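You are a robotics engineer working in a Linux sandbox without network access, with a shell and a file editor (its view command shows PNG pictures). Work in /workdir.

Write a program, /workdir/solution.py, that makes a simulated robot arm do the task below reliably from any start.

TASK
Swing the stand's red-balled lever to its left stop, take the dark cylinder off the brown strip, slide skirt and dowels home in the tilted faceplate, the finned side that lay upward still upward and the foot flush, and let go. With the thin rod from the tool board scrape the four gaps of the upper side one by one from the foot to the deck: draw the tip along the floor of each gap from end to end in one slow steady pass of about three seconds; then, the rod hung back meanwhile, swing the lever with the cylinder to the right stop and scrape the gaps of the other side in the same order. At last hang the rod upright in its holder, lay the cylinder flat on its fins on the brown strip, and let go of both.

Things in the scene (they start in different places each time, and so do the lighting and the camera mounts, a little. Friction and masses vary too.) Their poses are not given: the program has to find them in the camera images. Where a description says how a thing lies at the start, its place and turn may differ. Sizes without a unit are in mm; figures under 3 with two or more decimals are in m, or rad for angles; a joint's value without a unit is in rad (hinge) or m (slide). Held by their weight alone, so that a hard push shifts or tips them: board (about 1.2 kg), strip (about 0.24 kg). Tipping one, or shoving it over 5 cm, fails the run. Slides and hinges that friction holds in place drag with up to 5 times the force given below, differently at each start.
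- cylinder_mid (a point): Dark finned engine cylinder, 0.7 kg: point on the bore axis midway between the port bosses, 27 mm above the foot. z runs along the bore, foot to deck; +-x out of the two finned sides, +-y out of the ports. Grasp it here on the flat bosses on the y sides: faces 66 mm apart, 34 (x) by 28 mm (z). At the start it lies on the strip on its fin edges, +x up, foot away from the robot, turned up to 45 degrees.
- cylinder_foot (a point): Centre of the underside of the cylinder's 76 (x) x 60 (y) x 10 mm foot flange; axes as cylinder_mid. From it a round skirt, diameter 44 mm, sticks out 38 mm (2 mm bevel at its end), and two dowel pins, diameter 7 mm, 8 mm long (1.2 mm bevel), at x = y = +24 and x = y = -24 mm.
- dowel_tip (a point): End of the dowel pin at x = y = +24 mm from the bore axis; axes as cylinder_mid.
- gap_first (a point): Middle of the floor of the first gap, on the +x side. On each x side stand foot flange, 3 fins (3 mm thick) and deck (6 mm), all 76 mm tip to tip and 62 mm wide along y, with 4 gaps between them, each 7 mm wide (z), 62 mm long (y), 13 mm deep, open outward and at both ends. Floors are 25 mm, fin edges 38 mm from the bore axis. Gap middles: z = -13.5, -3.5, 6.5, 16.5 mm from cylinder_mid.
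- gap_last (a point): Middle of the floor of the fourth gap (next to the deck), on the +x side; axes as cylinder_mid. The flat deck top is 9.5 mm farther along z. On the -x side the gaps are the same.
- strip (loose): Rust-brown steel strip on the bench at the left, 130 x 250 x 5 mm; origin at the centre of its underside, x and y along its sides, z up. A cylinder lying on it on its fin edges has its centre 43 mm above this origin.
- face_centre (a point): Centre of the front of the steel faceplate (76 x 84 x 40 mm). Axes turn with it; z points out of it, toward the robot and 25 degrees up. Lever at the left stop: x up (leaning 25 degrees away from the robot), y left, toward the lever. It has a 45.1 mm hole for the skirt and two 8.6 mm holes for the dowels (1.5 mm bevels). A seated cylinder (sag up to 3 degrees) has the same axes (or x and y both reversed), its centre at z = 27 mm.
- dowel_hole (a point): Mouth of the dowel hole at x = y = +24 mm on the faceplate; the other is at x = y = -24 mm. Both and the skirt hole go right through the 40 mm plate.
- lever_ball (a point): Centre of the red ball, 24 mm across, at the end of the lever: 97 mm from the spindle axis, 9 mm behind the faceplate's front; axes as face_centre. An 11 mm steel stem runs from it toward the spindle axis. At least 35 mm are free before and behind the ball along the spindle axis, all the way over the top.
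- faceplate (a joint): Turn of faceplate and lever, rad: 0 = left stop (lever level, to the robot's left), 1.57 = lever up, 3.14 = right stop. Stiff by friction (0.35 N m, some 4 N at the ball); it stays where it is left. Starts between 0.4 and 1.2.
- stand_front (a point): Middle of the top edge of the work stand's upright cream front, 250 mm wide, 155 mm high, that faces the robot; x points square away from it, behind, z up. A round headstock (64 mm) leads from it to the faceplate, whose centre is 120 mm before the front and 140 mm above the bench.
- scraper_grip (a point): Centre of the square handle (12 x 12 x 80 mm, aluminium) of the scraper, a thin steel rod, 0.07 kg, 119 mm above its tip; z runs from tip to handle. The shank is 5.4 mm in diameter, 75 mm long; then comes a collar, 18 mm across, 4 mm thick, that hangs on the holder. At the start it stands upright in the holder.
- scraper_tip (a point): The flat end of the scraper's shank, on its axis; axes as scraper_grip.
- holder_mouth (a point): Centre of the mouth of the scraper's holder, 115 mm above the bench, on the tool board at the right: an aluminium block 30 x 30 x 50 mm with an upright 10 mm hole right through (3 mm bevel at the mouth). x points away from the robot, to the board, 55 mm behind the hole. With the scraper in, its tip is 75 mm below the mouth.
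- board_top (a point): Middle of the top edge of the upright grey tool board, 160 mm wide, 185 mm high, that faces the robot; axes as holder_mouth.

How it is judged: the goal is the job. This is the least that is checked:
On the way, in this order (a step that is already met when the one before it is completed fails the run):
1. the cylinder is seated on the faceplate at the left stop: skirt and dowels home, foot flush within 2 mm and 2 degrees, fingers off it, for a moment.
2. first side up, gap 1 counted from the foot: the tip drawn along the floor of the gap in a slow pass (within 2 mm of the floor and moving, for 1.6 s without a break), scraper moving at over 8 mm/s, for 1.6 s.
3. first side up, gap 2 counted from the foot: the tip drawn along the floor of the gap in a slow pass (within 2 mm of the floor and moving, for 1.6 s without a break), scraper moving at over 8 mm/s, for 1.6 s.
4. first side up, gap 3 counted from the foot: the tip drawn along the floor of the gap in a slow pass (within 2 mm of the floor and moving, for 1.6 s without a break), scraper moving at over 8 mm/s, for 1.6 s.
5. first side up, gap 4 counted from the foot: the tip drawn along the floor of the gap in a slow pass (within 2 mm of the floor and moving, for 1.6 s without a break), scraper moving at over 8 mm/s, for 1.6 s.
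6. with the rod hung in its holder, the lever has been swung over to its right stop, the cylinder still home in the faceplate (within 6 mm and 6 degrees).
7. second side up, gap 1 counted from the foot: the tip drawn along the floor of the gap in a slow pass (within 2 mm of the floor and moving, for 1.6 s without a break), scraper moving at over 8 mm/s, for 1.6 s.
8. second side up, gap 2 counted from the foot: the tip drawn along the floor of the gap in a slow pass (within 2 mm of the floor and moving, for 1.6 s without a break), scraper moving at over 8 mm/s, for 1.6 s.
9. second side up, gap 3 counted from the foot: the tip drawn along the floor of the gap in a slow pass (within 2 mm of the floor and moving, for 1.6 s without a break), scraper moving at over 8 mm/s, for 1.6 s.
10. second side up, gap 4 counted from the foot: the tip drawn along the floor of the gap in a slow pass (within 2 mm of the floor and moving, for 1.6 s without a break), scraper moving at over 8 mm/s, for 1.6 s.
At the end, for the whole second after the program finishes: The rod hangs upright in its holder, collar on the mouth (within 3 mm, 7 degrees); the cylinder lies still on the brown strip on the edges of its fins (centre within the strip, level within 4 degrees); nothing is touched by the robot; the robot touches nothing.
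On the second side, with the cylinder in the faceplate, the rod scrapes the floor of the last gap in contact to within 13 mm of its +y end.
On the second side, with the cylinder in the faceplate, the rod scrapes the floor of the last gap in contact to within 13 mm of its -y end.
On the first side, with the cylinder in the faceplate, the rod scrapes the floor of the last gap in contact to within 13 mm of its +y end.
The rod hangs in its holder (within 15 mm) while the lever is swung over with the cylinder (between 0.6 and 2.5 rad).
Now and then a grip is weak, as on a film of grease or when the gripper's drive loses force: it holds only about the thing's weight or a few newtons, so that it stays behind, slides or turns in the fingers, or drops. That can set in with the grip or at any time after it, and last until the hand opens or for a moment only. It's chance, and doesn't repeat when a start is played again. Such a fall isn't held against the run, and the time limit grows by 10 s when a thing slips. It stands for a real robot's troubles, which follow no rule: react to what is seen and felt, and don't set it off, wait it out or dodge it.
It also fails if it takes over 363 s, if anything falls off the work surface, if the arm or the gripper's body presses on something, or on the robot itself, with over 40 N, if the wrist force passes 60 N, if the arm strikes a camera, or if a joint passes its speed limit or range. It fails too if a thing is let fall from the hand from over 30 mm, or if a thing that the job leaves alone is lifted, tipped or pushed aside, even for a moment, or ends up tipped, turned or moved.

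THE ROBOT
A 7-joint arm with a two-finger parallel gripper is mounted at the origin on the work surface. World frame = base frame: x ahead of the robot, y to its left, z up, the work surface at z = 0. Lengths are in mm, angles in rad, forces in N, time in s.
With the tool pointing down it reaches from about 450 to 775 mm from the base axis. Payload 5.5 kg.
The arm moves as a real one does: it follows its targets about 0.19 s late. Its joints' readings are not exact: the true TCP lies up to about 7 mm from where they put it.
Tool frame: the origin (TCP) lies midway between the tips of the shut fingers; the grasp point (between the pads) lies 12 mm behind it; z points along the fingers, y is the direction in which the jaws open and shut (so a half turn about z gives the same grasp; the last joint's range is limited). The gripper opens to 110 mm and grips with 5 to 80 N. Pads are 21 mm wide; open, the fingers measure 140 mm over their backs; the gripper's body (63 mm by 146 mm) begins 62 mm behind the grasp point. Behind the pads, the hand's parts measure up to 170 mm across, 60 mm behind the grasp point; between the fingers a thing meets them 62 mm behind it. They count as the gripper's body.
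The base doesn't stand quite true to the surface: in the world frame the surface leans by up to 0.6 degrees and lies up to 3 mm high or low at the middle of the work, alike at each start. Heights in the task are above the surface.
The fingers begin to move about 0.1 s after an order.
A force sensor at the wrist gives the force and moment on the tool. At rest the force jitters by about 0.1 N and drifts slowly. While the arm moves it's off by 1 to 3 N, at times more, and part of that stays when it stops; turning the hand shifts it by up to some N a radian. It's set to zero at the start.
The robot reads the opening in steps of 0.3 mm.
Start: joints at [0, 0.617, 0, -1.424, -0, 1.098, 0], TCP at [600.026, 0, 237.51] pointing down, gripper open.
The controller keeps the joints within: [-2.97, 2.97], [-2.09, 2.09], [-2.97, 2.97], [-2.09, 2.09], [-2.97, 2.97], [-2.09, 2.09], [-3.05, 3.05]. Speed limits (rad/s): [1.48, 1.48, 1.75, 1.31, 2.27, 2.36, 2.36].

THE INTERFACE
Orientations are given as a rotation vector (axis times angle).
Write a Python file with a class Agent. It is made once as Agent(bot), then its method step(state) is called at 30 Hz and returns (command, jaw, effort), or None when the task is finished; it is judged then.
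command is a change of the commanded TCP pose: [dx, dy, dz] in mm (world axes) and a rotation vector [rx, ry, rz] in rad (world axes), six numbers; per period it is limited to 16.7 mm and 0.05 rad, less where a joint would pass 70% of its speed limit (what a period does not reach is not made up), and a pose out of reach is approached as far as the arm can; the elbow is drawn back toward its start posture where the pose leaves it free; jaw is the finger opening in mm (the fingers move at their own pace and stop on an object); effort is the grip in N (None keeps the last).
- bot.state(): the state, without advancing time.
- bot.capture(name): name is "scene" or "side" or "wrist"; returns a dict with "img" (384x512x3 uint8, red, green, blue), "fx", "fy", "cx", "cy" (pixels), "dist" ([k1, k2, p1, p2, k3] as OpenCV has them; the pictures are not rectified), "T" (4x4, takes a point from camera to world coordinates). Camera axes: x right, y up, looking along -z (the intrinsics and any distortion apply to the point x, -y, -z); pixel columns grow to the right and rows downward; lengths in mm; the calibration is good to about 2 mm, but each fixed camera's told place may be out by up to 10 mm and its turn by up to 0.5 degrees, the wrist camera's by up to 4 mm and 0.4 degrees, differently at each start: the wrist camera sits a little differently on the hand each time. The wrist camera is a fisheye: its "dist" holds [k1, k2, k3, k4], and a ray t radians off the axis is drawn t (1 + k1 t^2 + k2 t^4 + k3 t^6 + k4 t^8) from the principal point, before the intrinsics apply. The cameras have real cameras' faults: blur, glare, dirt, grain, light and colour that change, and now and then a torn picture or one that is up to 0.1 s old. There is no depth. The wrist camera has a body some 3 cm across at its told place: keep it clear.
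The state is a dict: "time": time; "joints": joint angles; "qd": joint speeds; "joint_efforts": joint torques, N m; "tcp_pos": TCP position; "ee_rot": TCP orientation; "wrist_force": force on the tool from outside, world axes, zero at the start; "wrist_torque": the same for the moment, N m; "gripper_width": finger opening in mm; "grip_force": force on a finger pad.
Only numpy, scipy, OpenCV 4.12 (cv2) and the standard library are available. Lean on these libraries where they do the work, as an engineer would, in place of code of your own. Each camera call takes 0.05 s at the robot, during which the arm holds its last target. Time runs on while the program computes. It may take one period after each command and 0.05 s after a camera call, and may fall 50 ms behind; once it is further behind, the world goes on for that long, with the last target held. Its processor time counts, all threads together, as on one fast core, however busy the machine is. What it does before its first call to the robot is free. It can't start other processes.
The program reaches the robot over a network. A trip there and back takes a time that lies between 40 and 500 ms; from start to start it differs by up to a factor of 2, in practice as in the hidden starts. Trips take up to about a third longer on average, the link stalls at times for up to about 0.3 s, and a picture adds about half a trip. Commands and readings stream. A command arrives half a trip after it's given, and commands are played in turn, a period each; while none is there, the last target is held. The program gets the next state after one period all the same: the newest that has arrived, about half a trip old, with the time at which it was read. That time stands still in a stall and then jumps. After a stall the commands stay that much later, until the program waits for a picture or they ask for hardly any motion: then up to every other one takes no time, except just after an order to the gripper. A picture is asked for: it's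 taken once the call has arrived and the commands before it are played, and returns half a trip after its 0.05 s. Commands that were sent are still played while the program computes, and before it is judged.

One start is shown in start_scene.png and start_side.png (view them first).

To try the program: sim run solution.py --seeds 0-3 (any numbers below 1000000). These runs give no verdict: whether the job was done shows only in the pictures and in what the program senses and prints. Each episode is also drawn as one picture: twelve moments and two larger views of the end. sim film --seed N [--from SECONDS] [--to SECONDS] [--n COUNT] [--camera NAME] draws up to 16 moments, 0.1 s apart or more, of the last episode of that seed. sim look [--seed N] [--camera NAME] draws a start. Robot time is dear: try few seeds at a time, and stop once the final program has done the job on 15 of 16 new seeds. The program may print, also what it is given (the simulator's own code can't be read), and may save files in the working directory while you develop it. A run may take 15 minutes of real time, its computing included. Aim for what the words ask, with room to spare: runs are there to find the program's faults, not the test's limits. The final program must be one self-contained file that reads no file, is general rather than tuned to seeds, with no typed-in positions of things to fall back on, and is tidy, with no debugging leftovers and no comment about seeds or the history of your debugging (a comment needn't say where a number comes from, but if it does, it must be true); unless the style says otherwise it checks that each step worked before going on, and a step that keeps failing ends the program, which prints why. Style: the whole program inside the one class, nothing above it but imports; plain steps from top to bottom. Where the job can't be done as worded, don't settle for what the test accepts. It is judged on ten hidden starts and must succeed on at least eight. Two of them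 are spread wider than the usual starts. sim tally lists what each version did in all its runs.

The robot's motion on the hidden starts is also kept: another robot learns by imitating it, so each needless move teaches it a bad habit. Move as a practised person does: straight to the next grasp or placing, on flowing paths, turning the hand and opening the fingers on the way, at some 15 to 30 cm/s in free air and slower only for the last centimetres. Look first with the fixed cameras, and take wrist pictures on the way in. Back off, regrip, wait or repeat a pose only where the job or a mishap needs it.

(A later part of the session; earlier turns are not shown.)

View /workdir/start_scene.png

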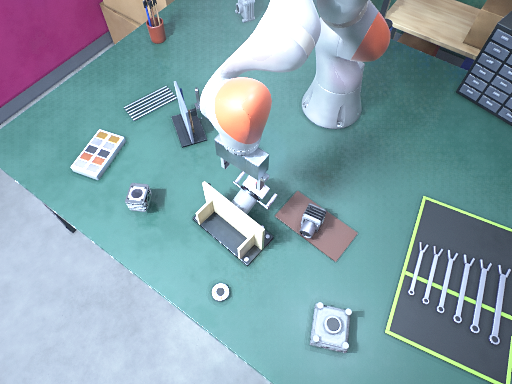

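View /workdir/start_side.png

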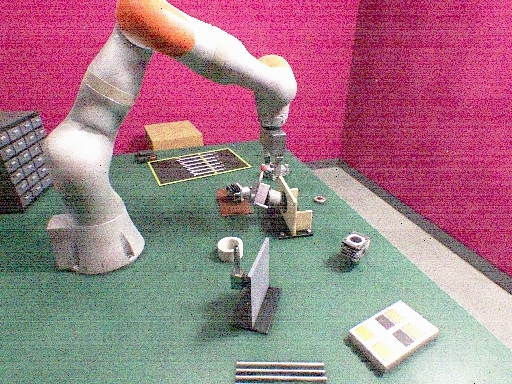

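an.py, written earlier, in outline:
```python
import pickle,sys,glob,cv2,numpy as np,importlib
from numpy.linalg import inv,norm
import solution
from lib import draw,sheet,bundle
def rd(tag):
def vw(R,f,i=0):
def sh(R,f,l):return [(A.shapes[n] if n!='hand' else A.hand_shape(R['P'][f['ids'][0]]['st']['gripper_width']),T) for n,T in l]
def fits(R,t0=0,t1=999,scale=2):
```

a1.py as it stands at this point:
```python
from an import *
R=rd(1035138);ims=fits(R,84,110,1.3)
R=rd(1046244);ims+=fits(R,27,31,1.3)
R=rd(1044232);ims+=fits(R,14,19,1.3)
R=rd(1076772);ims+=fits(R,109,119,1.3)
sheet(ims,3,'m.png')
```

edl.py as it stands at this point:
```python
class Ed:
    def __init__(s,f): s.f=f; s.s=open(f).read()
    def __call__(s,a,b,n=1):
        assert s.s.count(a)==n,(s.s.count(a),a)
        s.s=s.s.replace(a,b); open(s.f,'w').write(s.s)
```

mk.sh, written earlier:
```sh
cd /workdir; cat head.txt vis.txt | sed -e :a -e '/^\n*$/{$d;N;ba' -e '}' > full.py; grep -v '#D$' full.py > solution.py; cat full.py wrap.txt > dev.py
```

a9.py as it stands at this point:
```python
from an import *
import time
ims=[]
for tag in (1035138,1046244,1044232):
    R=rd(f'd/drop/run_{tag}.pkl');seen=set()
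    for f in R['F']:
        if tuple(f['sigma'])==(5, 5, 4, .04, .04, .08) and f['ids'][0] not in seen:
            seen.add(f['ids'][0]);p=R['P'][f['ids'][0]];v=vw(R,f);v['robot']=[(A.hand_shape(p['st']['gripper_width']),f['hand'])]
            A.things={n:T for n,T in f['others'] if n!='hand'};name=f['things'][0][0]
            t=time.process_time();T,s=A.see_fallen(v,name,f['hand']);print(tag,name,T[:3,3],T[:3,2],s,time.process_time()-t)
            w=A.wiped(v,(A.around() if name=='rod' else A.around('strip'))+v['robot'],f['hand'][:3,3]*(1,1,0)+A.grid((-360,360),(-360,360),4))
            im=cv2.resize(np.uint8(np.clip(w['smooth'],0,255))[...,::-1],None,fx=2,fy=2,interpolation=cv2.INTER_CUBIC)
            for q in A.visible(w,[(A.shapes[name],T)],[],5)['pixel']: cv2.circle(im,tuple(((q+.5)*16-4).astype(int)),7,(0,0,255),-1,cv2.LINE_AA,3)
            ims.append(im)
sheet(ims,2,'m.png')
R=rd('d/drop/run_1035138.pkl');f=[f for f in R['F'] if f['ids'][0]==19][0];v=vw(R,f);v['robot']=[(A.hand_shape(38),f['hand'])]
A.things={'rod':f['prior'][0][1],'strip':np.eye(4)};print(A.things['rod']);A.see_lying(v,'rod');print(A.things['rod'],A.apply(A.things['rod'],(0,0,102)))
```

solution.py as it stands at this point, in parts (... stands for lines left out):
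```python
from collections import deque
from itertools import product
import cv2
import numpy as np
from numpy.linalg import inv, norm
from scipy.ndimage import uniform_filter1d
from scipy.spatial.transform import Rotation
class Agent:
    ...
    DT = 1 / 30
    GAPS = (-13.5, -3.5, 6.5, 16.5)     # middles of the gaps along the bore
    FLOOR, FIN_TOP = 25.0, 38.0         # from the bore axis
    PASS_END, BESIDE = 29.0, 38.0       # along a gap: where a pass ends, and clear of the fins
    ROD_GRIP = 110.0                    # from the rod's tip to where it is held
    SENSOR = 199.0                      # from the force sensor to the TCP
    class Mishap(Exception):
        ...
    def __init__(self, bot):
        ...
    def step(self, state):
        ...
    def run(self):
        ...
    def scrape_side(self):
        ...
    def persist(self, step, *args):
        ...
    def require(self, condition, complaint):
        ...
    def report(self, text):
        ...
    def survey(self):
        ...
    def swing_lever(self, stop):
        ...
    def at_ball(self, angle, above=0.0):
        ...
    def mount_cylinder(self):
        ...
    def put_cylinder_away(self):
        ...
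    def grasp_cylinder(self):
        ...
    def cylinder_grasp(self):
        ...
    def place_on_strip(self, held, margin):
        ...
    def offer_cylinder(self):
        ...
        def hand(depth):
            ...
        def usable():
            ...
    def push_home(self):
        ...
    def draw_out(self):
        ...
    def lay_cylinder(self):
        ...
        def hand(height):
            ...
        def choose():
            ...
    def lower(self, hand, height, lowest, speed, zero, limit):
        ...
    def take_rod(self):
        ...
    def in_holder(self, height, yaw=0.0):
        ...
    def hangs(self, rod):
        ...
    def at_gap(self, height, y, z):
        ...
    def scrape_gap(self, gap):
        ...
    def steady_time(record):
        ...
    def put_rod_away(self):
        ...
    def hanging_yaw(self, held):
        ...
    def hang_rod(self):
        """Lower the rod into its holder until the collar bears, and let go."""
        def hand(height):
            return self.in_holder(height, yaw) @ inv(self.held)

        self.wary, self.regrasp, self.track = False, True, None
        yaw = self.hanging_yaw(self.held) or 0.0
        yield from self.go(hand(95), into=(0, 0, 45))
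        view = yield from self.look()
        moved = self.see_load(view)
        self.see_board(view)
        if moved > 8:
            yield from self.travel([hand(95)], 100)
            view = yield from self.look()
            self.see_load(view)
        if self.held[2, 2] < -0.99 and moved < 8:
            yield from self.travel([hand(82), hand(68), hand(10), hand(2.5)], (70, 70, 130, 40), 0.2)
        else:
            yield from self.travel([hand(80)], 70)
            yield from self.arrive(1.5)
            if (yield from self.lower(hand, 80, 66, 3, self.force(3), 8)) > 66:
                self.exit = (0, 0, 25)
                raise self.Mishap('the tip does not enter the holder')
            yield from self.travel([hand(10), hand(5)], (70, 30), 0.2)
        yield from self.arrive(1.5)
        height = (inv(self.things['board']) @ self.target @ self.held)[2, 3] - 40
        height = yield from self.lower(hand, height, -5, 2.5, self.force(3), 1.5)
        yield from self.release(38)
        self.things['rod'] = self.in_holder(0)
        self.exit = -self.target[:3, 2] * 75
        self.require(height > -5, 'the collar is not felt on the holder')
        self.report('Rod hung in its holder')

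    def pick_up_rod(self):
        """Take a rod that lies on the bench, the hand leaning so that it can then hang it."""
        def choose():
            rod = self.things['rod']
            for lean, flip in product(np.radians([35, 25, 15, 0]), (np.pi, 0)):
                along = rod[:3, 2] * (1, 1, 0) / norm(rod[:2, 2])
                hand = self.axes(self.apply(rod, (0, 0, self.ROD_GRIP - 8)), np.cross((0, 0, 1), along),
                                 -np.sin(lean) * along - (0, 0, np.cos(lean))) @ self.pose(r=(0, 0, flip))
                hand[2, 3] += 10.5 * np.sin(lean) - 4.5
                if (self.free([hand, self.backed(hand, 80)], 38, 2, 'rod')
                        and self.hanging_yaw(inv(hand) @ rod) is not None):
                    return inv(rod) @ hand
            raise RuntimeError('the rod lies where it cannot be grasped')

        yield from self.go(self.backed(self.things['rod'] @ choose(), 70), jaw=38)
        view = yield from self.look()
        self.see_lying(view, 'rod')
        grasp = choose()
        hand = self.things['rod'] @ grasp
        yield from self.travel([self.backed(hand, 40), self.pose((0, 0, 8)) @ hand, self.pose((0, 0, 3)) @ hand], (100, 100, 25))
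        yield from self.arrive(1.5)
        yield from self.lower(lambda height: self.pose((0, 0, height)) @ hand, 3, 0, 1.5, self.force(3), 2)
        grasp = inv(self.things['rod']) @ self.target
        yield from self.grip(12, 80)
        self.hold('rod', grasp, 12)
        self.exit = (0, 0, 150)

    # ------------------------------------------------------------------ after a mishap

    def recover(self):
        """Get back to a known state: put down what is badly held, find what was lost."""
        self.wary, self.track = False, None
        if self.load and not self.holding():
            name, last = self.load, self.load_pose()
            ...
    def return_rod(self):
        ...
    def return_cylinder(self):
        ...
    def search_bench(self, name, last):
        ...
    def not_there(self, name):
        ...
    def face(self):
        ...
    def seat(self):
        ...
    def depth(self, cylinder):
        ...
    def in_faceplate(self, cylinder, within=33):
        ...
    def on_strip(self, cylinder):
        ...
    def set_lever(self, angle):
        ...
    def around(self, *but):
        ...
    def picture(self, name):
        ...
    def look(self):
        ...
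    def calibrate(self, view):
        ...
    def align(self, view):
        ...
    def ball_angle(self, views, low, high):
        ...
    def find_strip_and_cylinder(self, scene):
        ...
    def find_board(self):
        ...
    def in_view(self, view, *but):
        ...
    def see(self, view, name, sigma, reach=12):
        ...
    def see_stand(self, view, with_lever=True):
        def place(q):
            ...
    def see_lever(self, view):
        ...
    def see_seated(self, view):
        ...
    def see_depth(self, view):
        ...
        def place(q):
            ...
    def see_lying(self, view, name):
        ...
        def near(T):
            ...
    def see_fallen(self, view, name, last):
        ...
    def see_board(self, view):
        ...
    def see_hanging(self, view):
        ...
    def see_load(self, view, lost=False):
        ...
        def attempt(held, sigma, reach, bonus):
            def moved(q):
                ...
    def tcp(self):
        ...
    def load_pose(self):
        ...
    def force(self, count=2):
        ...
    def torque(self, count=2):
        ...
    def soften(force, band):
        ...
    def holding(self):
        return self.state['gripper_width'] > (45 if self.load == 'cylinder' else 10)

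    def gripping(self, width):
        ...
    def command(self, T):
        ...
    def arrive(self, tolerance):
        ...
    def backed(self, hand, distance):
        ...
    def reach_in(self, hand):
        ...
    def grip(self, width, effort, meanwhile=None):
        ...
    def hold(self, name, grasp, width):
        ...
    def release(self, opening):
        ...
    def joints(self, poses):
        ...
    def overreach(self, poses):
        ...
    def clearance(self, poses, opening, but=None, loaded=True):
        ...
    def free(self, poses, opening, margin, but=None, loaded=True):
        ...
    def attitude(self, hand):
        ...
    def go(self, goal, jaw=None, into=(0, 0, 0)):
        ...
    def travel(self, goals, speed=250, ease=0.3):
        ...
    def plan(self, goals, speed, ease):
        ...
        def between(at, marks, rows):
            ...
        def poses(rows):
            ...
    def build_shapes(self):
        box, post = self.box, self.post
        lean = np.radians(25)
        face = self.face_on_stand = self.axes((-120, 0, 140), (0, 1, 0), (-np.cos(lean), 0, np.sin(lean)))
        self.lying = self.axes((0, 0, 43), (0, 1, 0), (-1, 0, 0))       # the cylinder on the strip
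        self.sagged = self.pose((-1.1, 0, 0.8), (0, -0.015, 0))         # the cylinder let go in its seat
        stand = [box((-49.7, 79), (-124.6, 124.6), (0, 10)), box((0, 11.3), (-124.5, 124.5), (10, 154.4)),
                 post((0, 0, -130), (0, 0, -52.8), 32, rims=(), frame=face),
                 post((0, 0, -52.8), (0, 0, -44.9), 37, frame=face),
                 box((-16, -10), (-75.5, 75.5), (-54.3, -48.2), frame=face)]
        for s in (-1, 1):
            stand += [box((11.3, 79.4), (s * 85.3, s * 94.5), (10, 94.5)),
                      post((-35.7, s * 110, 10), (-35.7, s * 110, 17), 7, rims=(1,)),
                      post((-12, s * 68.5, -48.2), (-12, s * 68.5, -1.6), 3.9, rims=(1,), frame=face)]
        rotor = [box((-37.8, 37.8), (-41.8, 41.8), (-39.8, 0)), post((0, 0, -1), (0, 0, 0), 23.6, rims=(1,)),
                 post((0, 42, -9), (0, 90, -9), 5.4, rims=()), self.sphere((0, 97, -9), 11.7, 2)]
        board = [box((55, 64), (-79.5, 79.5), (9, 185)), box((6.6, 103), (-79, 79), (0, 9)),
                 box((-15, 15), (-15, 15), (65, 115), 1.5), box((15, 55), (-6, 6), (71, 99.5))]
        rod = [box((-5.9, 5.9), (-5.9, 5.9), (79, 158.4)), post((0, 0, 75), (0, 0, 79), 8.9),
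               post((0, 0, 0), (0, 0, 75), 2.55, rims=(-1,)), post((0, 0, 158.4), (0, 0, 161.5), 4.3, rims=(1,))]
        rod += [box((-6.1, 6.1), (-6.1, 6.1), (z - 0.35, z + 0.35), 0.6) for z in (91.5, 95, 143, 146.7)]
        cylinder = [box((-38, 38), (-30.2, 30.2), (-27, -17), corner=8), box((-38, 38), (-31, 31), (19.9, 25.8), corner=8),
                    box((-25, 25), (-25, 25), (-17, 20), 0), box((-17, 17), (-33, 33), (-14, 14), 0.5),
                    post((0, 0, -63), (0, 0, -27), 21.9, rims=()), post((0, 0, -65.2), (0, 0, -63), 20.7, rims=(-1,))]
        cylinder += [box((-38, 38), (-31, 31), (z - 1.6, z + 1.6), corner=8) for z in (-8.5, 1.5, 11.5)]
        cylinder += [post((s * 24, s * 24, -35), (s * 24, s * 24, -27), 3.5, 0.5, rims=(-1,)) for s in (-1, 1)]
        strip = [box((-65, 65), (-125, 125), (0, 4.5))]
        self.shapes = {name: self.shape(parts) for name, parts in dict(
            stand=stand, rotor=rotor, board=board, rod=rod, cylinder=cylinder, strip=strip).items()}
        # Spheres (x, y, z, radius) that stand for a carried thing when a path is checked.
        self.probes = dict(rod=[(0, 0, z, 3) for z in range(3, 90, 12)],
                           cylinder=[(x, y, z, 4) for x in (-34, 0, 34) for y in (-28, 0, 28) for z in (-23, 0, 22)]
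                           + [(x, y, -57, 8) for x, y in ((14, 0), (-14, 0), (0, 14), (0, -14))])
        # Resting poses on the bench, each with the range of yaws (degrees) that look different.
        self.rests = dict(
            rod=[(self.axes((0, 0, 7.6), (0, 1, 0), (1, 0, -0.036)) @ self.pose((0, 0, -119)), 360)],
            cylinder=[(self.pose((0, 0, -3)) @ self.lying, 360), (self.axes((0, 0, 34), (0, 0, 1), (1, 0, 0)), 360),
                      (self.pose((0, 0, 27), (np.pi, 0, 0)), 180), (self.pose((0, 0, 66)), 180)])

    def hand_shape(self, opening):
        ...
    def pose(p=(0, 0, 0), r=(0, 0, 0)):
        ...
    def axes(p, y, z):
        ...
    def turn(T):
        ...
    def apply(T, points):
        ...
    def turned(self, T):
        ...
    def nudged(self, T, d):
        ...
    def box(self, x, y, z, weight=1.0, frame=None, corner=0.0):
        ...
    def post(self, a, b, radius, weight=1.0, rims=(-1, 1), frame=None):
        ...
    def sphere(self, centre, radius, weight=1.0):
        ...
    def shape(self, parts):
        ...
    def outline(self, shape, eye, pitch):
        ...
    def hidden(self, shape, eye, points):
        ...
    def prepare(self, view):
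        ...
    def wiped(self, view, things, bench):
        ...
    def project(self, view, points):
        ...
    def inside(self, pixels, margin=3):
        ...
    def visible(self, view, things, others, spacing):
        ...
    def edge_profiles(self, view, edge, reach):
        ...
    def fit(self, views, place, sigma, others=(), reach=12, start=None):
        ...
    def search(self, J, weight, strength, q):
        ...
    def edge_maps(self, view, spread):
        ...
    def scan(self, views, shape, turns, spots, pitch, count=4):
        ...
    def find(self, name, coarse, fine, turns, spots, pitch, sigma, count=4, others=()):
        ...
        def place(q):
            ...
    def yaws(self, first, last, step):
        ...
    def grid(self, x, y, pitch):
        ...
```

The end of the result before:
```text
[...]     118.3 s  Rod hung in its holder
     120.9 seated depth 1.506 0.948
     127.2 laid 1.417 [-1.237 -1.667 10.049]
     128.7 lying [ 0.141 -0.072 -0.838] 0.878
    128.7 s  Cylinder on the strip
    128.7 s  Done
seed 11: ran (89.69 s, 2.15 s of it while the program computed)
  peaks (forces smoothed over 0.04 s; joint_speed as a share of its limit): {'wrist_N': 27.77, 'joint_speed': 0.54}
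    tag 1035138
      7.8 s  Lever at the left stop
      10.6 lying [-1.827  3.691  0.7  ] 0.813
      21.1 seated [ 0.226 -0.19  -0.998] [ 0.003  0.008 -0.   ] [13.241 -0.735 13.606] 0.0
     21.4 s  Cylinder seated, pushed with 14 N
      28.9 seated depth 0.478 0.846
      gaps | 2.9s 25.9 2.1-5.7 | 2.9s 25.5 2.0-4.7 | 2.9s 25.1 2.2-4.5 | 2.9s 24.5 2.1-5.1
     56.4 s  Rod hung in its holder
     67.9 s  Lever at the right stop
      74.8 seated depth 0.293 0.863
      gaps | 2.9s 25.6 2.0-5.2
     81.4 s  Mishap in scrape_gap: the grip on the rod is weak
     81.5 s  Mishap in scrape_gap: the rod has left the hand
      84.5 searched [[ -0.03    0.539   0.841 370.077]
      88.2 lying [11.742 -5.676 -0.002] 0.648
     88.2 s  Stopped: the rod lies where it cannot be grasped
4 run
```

```bash
cd /workdir && cat > a1.py <<'EOF'
from an import *
R=rd(1035138);ims=fits(R,84,110,1.3)
R=rd(1046244);ims+=fits(R,27,33,1.3)
R=rd(1044232);ims+=fits(R,17,32,1.3)
R=rd(1076772);ims+=fits(R,107,119,1.3)
sheet(ims,3,'m.png');trace(R,107,110,3)
EOF
python3 a1.py; awk '/^seed 8: /,/^seed 9: /' o1.txt | tail -22 | cut -c1-160; sim film --seed 8 --from 108.4 --to 109.7 --n 8 --camera side; grep -A3 searched o1.txt
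```

View /workdir/m.png

```text
107.02 [-345.5    -8.59 -300.72] err [-2.95  0.01  0.8 ] F [-1.79  0.52  1.7 ] M [-0.17 -0.79  0.01] w65.8 g80
107.12 [-343.61   -8.59 -300.79] err [-4.47  0.01  0.71] F [-3.57  0.56  6.77] M [-0.1  -0.98 -0.02] w65.8 g80
107.22 [-341.1    -8.58 -300.86] err [-6.06  0.01  0.64] F [-3.57 -0.    8.  ] M [-0.11 -0.91 -0.04] w65.8 g80
107.32 [-338.3    -8.57 -300.93] err [-7.56  0.02  0.6 ] F [-3.58  0.68  9.3 ] M [-0.15 -0.89 -0.05] w65.8 g80
107.42 [-335.5    -8.56 -300.98] err [-8.6   0.03  0.58] F [-3.91  0.77  9.65] M [-0.17 -0.88 -0.05] w65.8 g80
107.52 [-332.7    -8.54 -301.03] err [-9.12  0.03  0.57] F [-4.    0.87 10.77] M [-0.21 -0.85 -0.06] w65.8 g80
107.62 [-329.9    -8.53 -301.06] err [-9.33  0.02  0.53] F [-3.7   0.79 11.04] M [-0.21 -0.83 -0.07] w65.8 g80
107.72 [-324.96   -8.51 -301.15] err [-11.54   0.02   0.55] F [-4.01  0.77 10.77] M [-0.2  -0.82 -0.05] w65.8 g80
107.82 [-318.97   -8.49 -301.27] err [-14.77   0.01   0.62] F [-4.07  0.87 10.42] M [-0.2  -0.82 -0.06] w65.8 g80
107.92 [-312.97   -8.46 -301.4 ] err [-17.79  -0.     0.7 ] F [-5.14  0.83 10.65] M [-0.2  -0.88 -0.06] w65.8 g80
108.02 [-306.97   -8.44 -301.53] err [-19.43  -0.01   0.73] F [-4.26  1.05 10.48] M [-0.18 -0.87 -0.04] w65.8 g80
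108.12 [-305.45   -8.29 -301.58] err [-15.64  -0.11   0.72] F [-3.96  0.54  9.89] M [-0.17 -0.86 -0.06] w65.8 g80
108.22 [-301.83   -4.85 -301.07] err [-14.81  -2.8    1.44] F [-4.3   0.23 10.01] M [-0.18 -0.85 -0.07] w65.8 g80
108.32 [-299.88    7.49 -297.64] err [-16.53 -12.54   2.68] F [-2.51 -0.92  5.37] M [ 0.   -0.96  0.02] w65.8 g80
108.42 [-305.27   31.07 -288.62] err [-16.19 -30.67   2.79] F [-2.86 -0.78  5.58] M [ 0.05 -1.03  0.01] w65.8 g80
108.52 [-315.65   61.14 -274.3 ] err [-11.53 -51.5   -0.26] F [-2.84 -1.8   6.19] M [ 0.12 -1.02 -0.  ] w65.8 g80
108.62 [-325.98   92.64 -256.93] err [ -5.77 -67.78  -6.24] F [-1.11 -1.59  6.1 ] M [ 0.14 -0.93 -0.02] w65.8 g80
108.72 [-334.5   124.19 -238.02] err [ -2.3  -76.89 -12.68] F [-1.31 -1.25  2.45] M [ 0.08 -0.83 -0.02] w65.8 g80
108.82 [-341.05  155.72 -217.87] err [ -1.7  -80.46 -17.96] F [-0.42 -1.6   4.77] M [-0.02 -0.77 -0.01] w65.8 g80
108.92 [-345.55  187.13 -196.59] err [ -2.77 -81.27 -21.93] F [-2.18 -0.71  4.94] M [-0.07 -0.7   0.01] w65.8 g80
109.02 [-347.95  218.26 -174.26] err [ -4.56 -80.95 -25.18] F [-2.12  0.5   4.44] M [-0.09 -0.61  0.01] w65.8 g80
109.12 [-348.23  248.91 -150.87] err [ -6.63 -80.07 -28.22] F [-0.38 -0.35  6.21] M [-0.1  -0.49  0.  ] w65.8 g80
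109.22 [-346.47  278.4  -126.27] err [ -8.75 -78.48 -31.72] F [-1.33 -0.28  5.31] M [-0.1  -0.41 -0.01] w65.8 g80
109.32 [-343.38  303.13 -100.93] err [-10.14 -73.57 -37.03] F [-0.42  0.34  5.02] M [-0.1  -0.32  0.01] w65.8 g80
109.42 [-340.57  318.38  -78.92] err [ -9.86 -62.04 -42.49] F [ 0.17  2.11 -0.83] M [-0.05 -0.15 -0.01] w70.6 g0
109.52 [-339.32  323.87  -65.56] err [ -7.65 -44.16 -42.58] F [ 0.17  0.96 -1.27] M [-0.06 -0.1   0.01] w71.7 g0
109.62 [-339.14  324.58  -61.03] err [ -4.68 -25.59 -34.21] F [ 0.25  0.99 -0.8 ] M [-0.1  -0.04  0.01] w72.0 g0
      91.8 pass 20.267 21.033 0.698 [2.1 5.  5.6 5.6 5.5 5.1 4.9 4.7 4.5 4.4 4.2 3.4] [ 3.668 -0.438  0.978]
      92.0 see load [0.757 0.726] [ 0.262  0.119 -0.137]
     92.0 s  Gap 3 scraped: 2.9 s without a break, floor at 21.0 mm, 2.1 to 5.7 N
      97.2 pass 20.516 20.298 0.793 [2.  5.1 4.2 3.6 3.4 3.  3.  3.  2.5 2.6 3.  2.4] [2.247 0.316 0.719]
      97.4 see load [0.739 0.723] [ 0.226 -0.005 -0.036]
     97.4 s  Gap 4 scraped: 2.9 s without a break, floor at 20.3 mm, 2.0 to 5.1 N
      97.4 go 2 0 [17.812 52.451]
      97.4   arcs [0.59 0.  ]
      99.8 see load [0.728 0.71 ] [-0.181  0.098  0.05 ]
      99.8 see board [ 0.187  0.192  0.168  0.001 -0.    -0.   ] 0.781
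     102.3 hung 0.25
    102.5 s  Rod hung in its holder
     102.5 go 1 0 [28.26  33.988]
     105.2 see stand [ 0.604 -0.246 -0.618  0.004 -0.003 -0.001 -0.002] 0.69 3.141
     105.2 see cylinder [-0.153 -0.125  0.863  0.002 -0.013 -0.003] 0.913
     105.2 see cylinder [-0.268 -0.141 -0.408  0.002 -0.009 -0.003] 0.907
     105.2 see cylinder [-0.075 -0.163  0.445  0.001 -0.007 -0.003] 0.673
     105.2 seated depth 1.66 0.973
     106.8 gripped 65.772 79.928
     108.0 go 2 0 [ 23.133 112.108]
     108.0   arcs [4.576 0.   ]
seed 9: ran (33.83 s, 2.44 s of it while the program computed)
picture: /workdir/pics/part_5_8.png
      29.1 searched [[   0.036    0.065   -0.997  705.287]
     [   0.002   -0.998   -0.065 -126.082]
     [  -0.999    0.      -0.036   13.258]
     [   0.       0.       0.       1.   ]] 0.478
--
      31.7 searched [[  -0.036   -0.041    0.999  469.393]
     [  -0.001    0.999    0.041 -139.75 ]
     [  -0.999   -0.      -0.036   13.259]
     [   0.       0.       0.       1.   ]] 0.636
--
      18.1 searched [[ -0.999   0.047  -0.014 480.851]
     [  0.047   0.999   0.006  84.656]
     [  0.014   0.005  -1.     28.891]
     [  0.      0.      0.      1.   ]] 0.468
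--
      22.5 searched [[  0.003   0.075  -0.997 457.556]
     [ -0.003   0.997   0.075  84.761]
     [  1.      0.003   0.004  41.206]
     [  0.      0.      0.      1.   ]] 0.655
--
      84.5 searched [[ -0.03    0.539   0.841 370.077]
     [  0.019   0.842  -0.539 123.161]
     [ -0.999  -0.     -0.036  12.763]
     [  0.      0.      0.      1.   ]] 0.684
```

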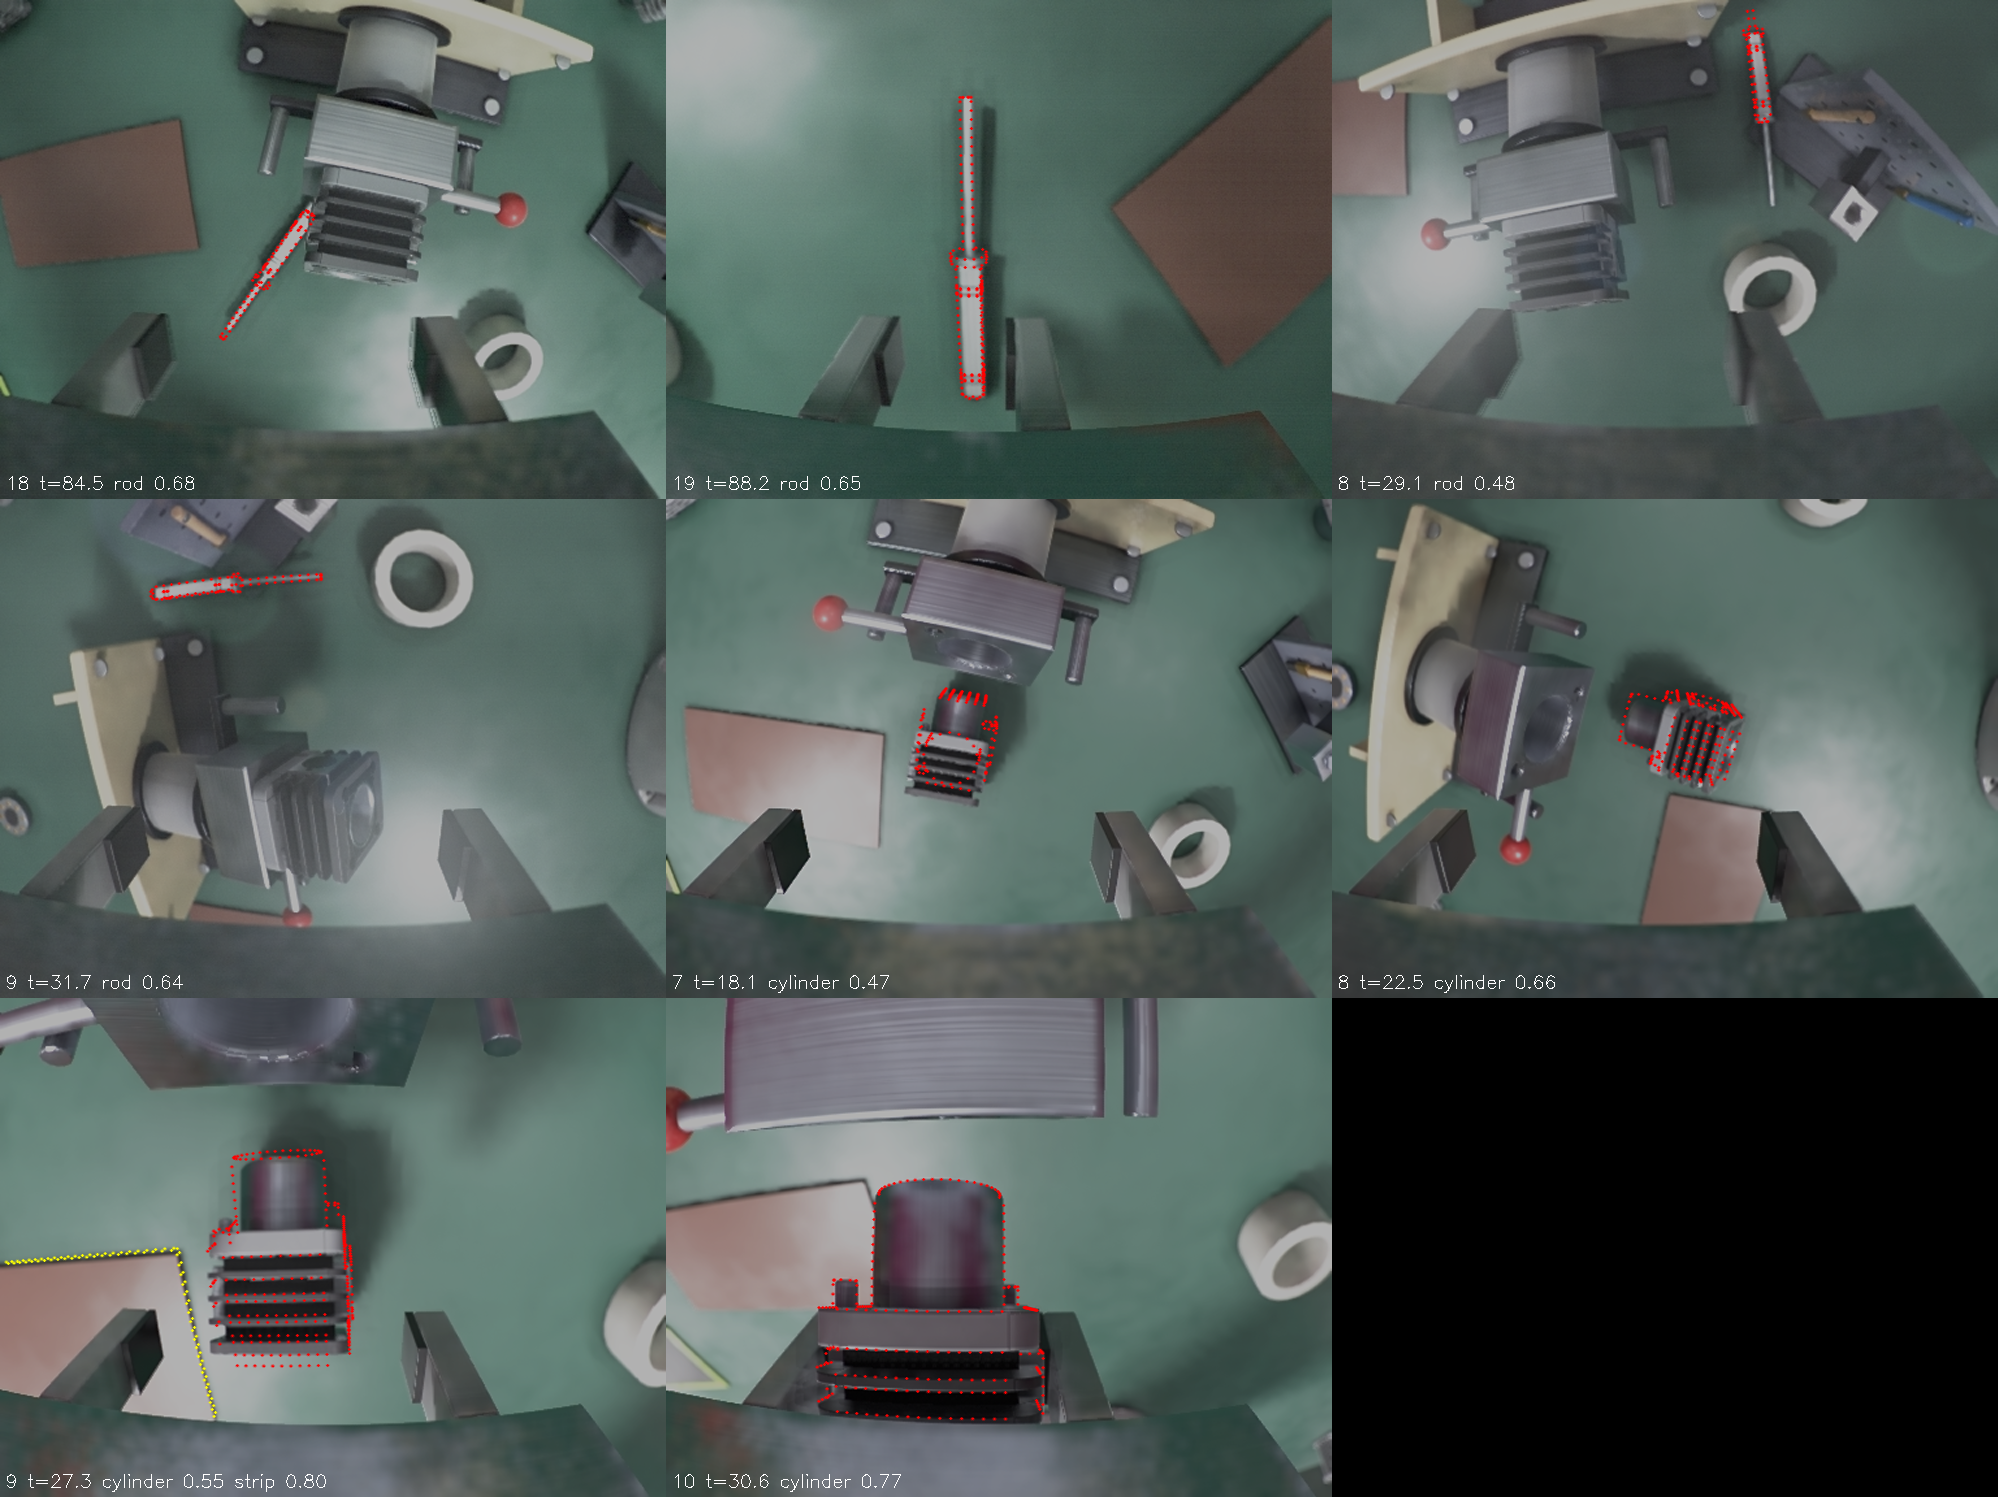

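```bash
cd /workdir && cp d/run_1035138.pkl d/run_1046244.pkl d/run_1044232.pkl d/drop/ && cat > ed9.py <<'EOF'
from edl import Ed
rep=Ed('head.txt')
s=rep.s;a=s.index("    def pick_up_rod(self):");b=s.index("    # ------------------------------------------------------------------ after a mishap")
rep(s[a:b],'''    def rod_grasps(self, rod, leans, spots):
        """Free grasps (in the rod's frame) of a lying rod; a positive lean is over the handle's end."""
        along = rod[:3, 2] * (1, 1, 0) / norm(rod[:2, 2])
        for lean, spot, flip in product(np.radians(leans), spots, (np.pi, 0)):
            hand = self.axes(self.apply(rod, (0, 0, spot)), np.cross((0, 0, 1), along),
                             -np.sin(lean) * along - (0, 0, np.cos(lean))) @ self.pose(r=(0, 0, flip))
            hand[2, 3] += 10.5 * abs(np.sin(lean)) - 4.5
            if self.free([self.backed(hand, back) for back in (0, 35, 70)], 38, 5, 'rod'):
                yield inv(rod) @ hand

    def pick_up_rod(self):
        """Take a rod that has fallen: so that it can then be hung or, failing that, in any way."""
        def choose():
            rod = self.things['rod']
            for grasp in self.rod_grasps(rod, (35, 25, 15), (102, 125)):
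                if self.hanging_yaw(inv(grasp)) is not None:
                    return grasp
            for grasp in self.rod_grasps(rod, (0, -20, 20, -35, 35, -50), (102, 145, 55, 20)):
                return grasp
            raise RuntimeError('the rod lies where it cannot be grasped')

        yield from self.go(self.backed(self.things['rod'] @ choose(), 70), jaw=38)
        view = yield from self.look()
        self.see_lying(view, 'rod')
        hand = self.things['rod'] @ choose()
        yield from self.go(self.pose((0, 0, 12)) @ hand, into=-hand[:3, 2] * 40)
        yield from self.travel([self.pose((0, 0, 3)) @ hand], 25)
        yield from self.arrive(1.5)
        yield from self.lower(lambda height: self.pose((0, 0, height)) @ hand, 3, 0, 1.5, self.force(3), 2)
        grasp = inv(self.things['rod']) @ self.target
        width = 12 if grasp[2, 3] > 79 else 5.4
        yield from self.grip(width, 80)
        self.hold('rod', grasp, width)
        self.exit = (0, 0, 50)

    def lay_rod(self):
        """Lay the rod on the strip, turned so that it can be taken well from there."""
        for turn in self.yaws(0, 345, 15):
            place = self.things['strip'] @ self.pose((0, 0, 5)) @ turn @ self.rests['rod'][0][0]
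            hand = self.pose((0, 0, 5)) @ place @ inv(self.held)
            if (hand[2, 2] < -0.5 and self.free([hand, self.backed(hand, 60)], 38, 12, 'rod', False)
                    and next(self.rod_grasps(place, (35,), (102,)), None) is not None):
                yield from self.go(self.pose((0, 0, 15)) @ hand, into=(0, 0, 50))
                yield from self.travel([hand], 30)
                yield from self.release(38)
                self.things['rod'], self.exit = place, (0, 0, 40)
                return
        raise RuntimeError('the rod is held so that it can be neither hung nor laid down')

''')
rep("""        yaw = self.hanging_yaw(self.held) or 0.0
""","""        yaw = self.hanging_yaw(self.held)
        if self.width < 12 or yaw is None and self.held[2, 2] > -0.8:
            yield from self.lay_rod()
            raise self.Mishap('the rod must be taken anew')
        yaw = yaw or 0.0
""")
rep("return self.state['gripper_width'] > (45 if self.load == 'cylinder' else 10)","return self.state['gripper_width'] > 0.7 * self.width")
rep("for z in range(3, 90, 12)]","for z in range(3, 160, 12)]")
rep("""            cylinder=[(self.pose((0, 0, -3)) @ self.lying, 360), (self.axes((0, 0, 34), (0, 0, 1), (1, 0, 0)), 360),
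""","""            cylinder=[(self.pose((0, 0, -3)) @ self.lying, 360), (self.axes((0, 0, 34), (0, 0, 1), (1, 0, 0)), 360),
                      (self.axes((0, 0, 46), (0, 1, 0), (-36, 0, 16)), 360),
""")
EOF
python3 ed9.py; sh mk.sh; cat > a10.py <<'EOF'
from an import *
import time
A.say=lambda *a:None
for tag in (1035138,1046244,1044232):
    R=rd(f'd/drop/run_{tag}.pkl')
    fs=[f for f in R['F'] if len(f['sigma'])==6 and f['sigma'][5]==.08 and f['sigma'][0]==5]
    name=fs[0]['things'][0][0]
    th={}
    for f in R['F']:
        if f['t']<=fs[0]['t']:
            th.update({n:T for n,T in f['others'] if n!='hand'}); 
    th.pop(name,None);A.things=dict(th);A.load=None
    A.mount=inv(fs[0]['hand'])@fs[0]['Ts'][0];A.angle=0
    for i in sorted({f['ids'][0] for f in fs}):
        f=[f for f in fs if f['ids'][0]==i][0];v=vw(R,f);v['robot']=[(A.hand_shape(110),f['hand'])]
        t=time.process_time();T,s=A.see_fallen(v,name,f['hand']);print(tag,name,T[:3,3],T[:3,2],round(s,2),round(time.process_time()-t,1))
    if name=='rod':
        g=list(A.rod_grasps(T,(35,25,15),(102,125)));print('good',len(g),[A.hanging_yaw(inv(x)) for x in g])
        g=list(A.rod_grasps(T,(0,-20,20,-35,35,-50),(102,145,55,20)));print('any',len(g),[x[:3,3].round() for x in g[:3]])
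    else:
        A.things[name]=T;print(A.cylinder_grasp())
EOF
python3 a10.py
```

```text
1035138 rod [377.75 118.02  12.76] [ 0.84 -0.54 -0.04] 0.69 0.9
good 0 []
any 2 [array([ 4.,  0., 55.]), array([ 1.,  0., 20.])]
1046244 rod [ 705.34 -125.43   13.26] [-1.   -0.07 -0.04] 0.49 0.9
1046244 rod [ 469.31 -139.6    13.26] [ 1.    0.04 -0.04] 0.63 0.9
good 0 []
any 0 []
1044232 cylinder [453.53  87.17  47.95] [-0.92  0.02  0.4 ] 0.86 4.5
1044232 cylinder [453.19  87.88  48.71] [-0.91  0.03  0.41] 0.79 5.1
(array([[ -0.34,   0.  ,  -0.94, -12.28],
       [  0.  ,   1.  ,   0.  ,   0.  ],
       [  0.94,   0.  ,  -0.34,  -9.1 ],
       [  0.  ,   0.  ,   0.  ,   1.  ]]), 66)
```

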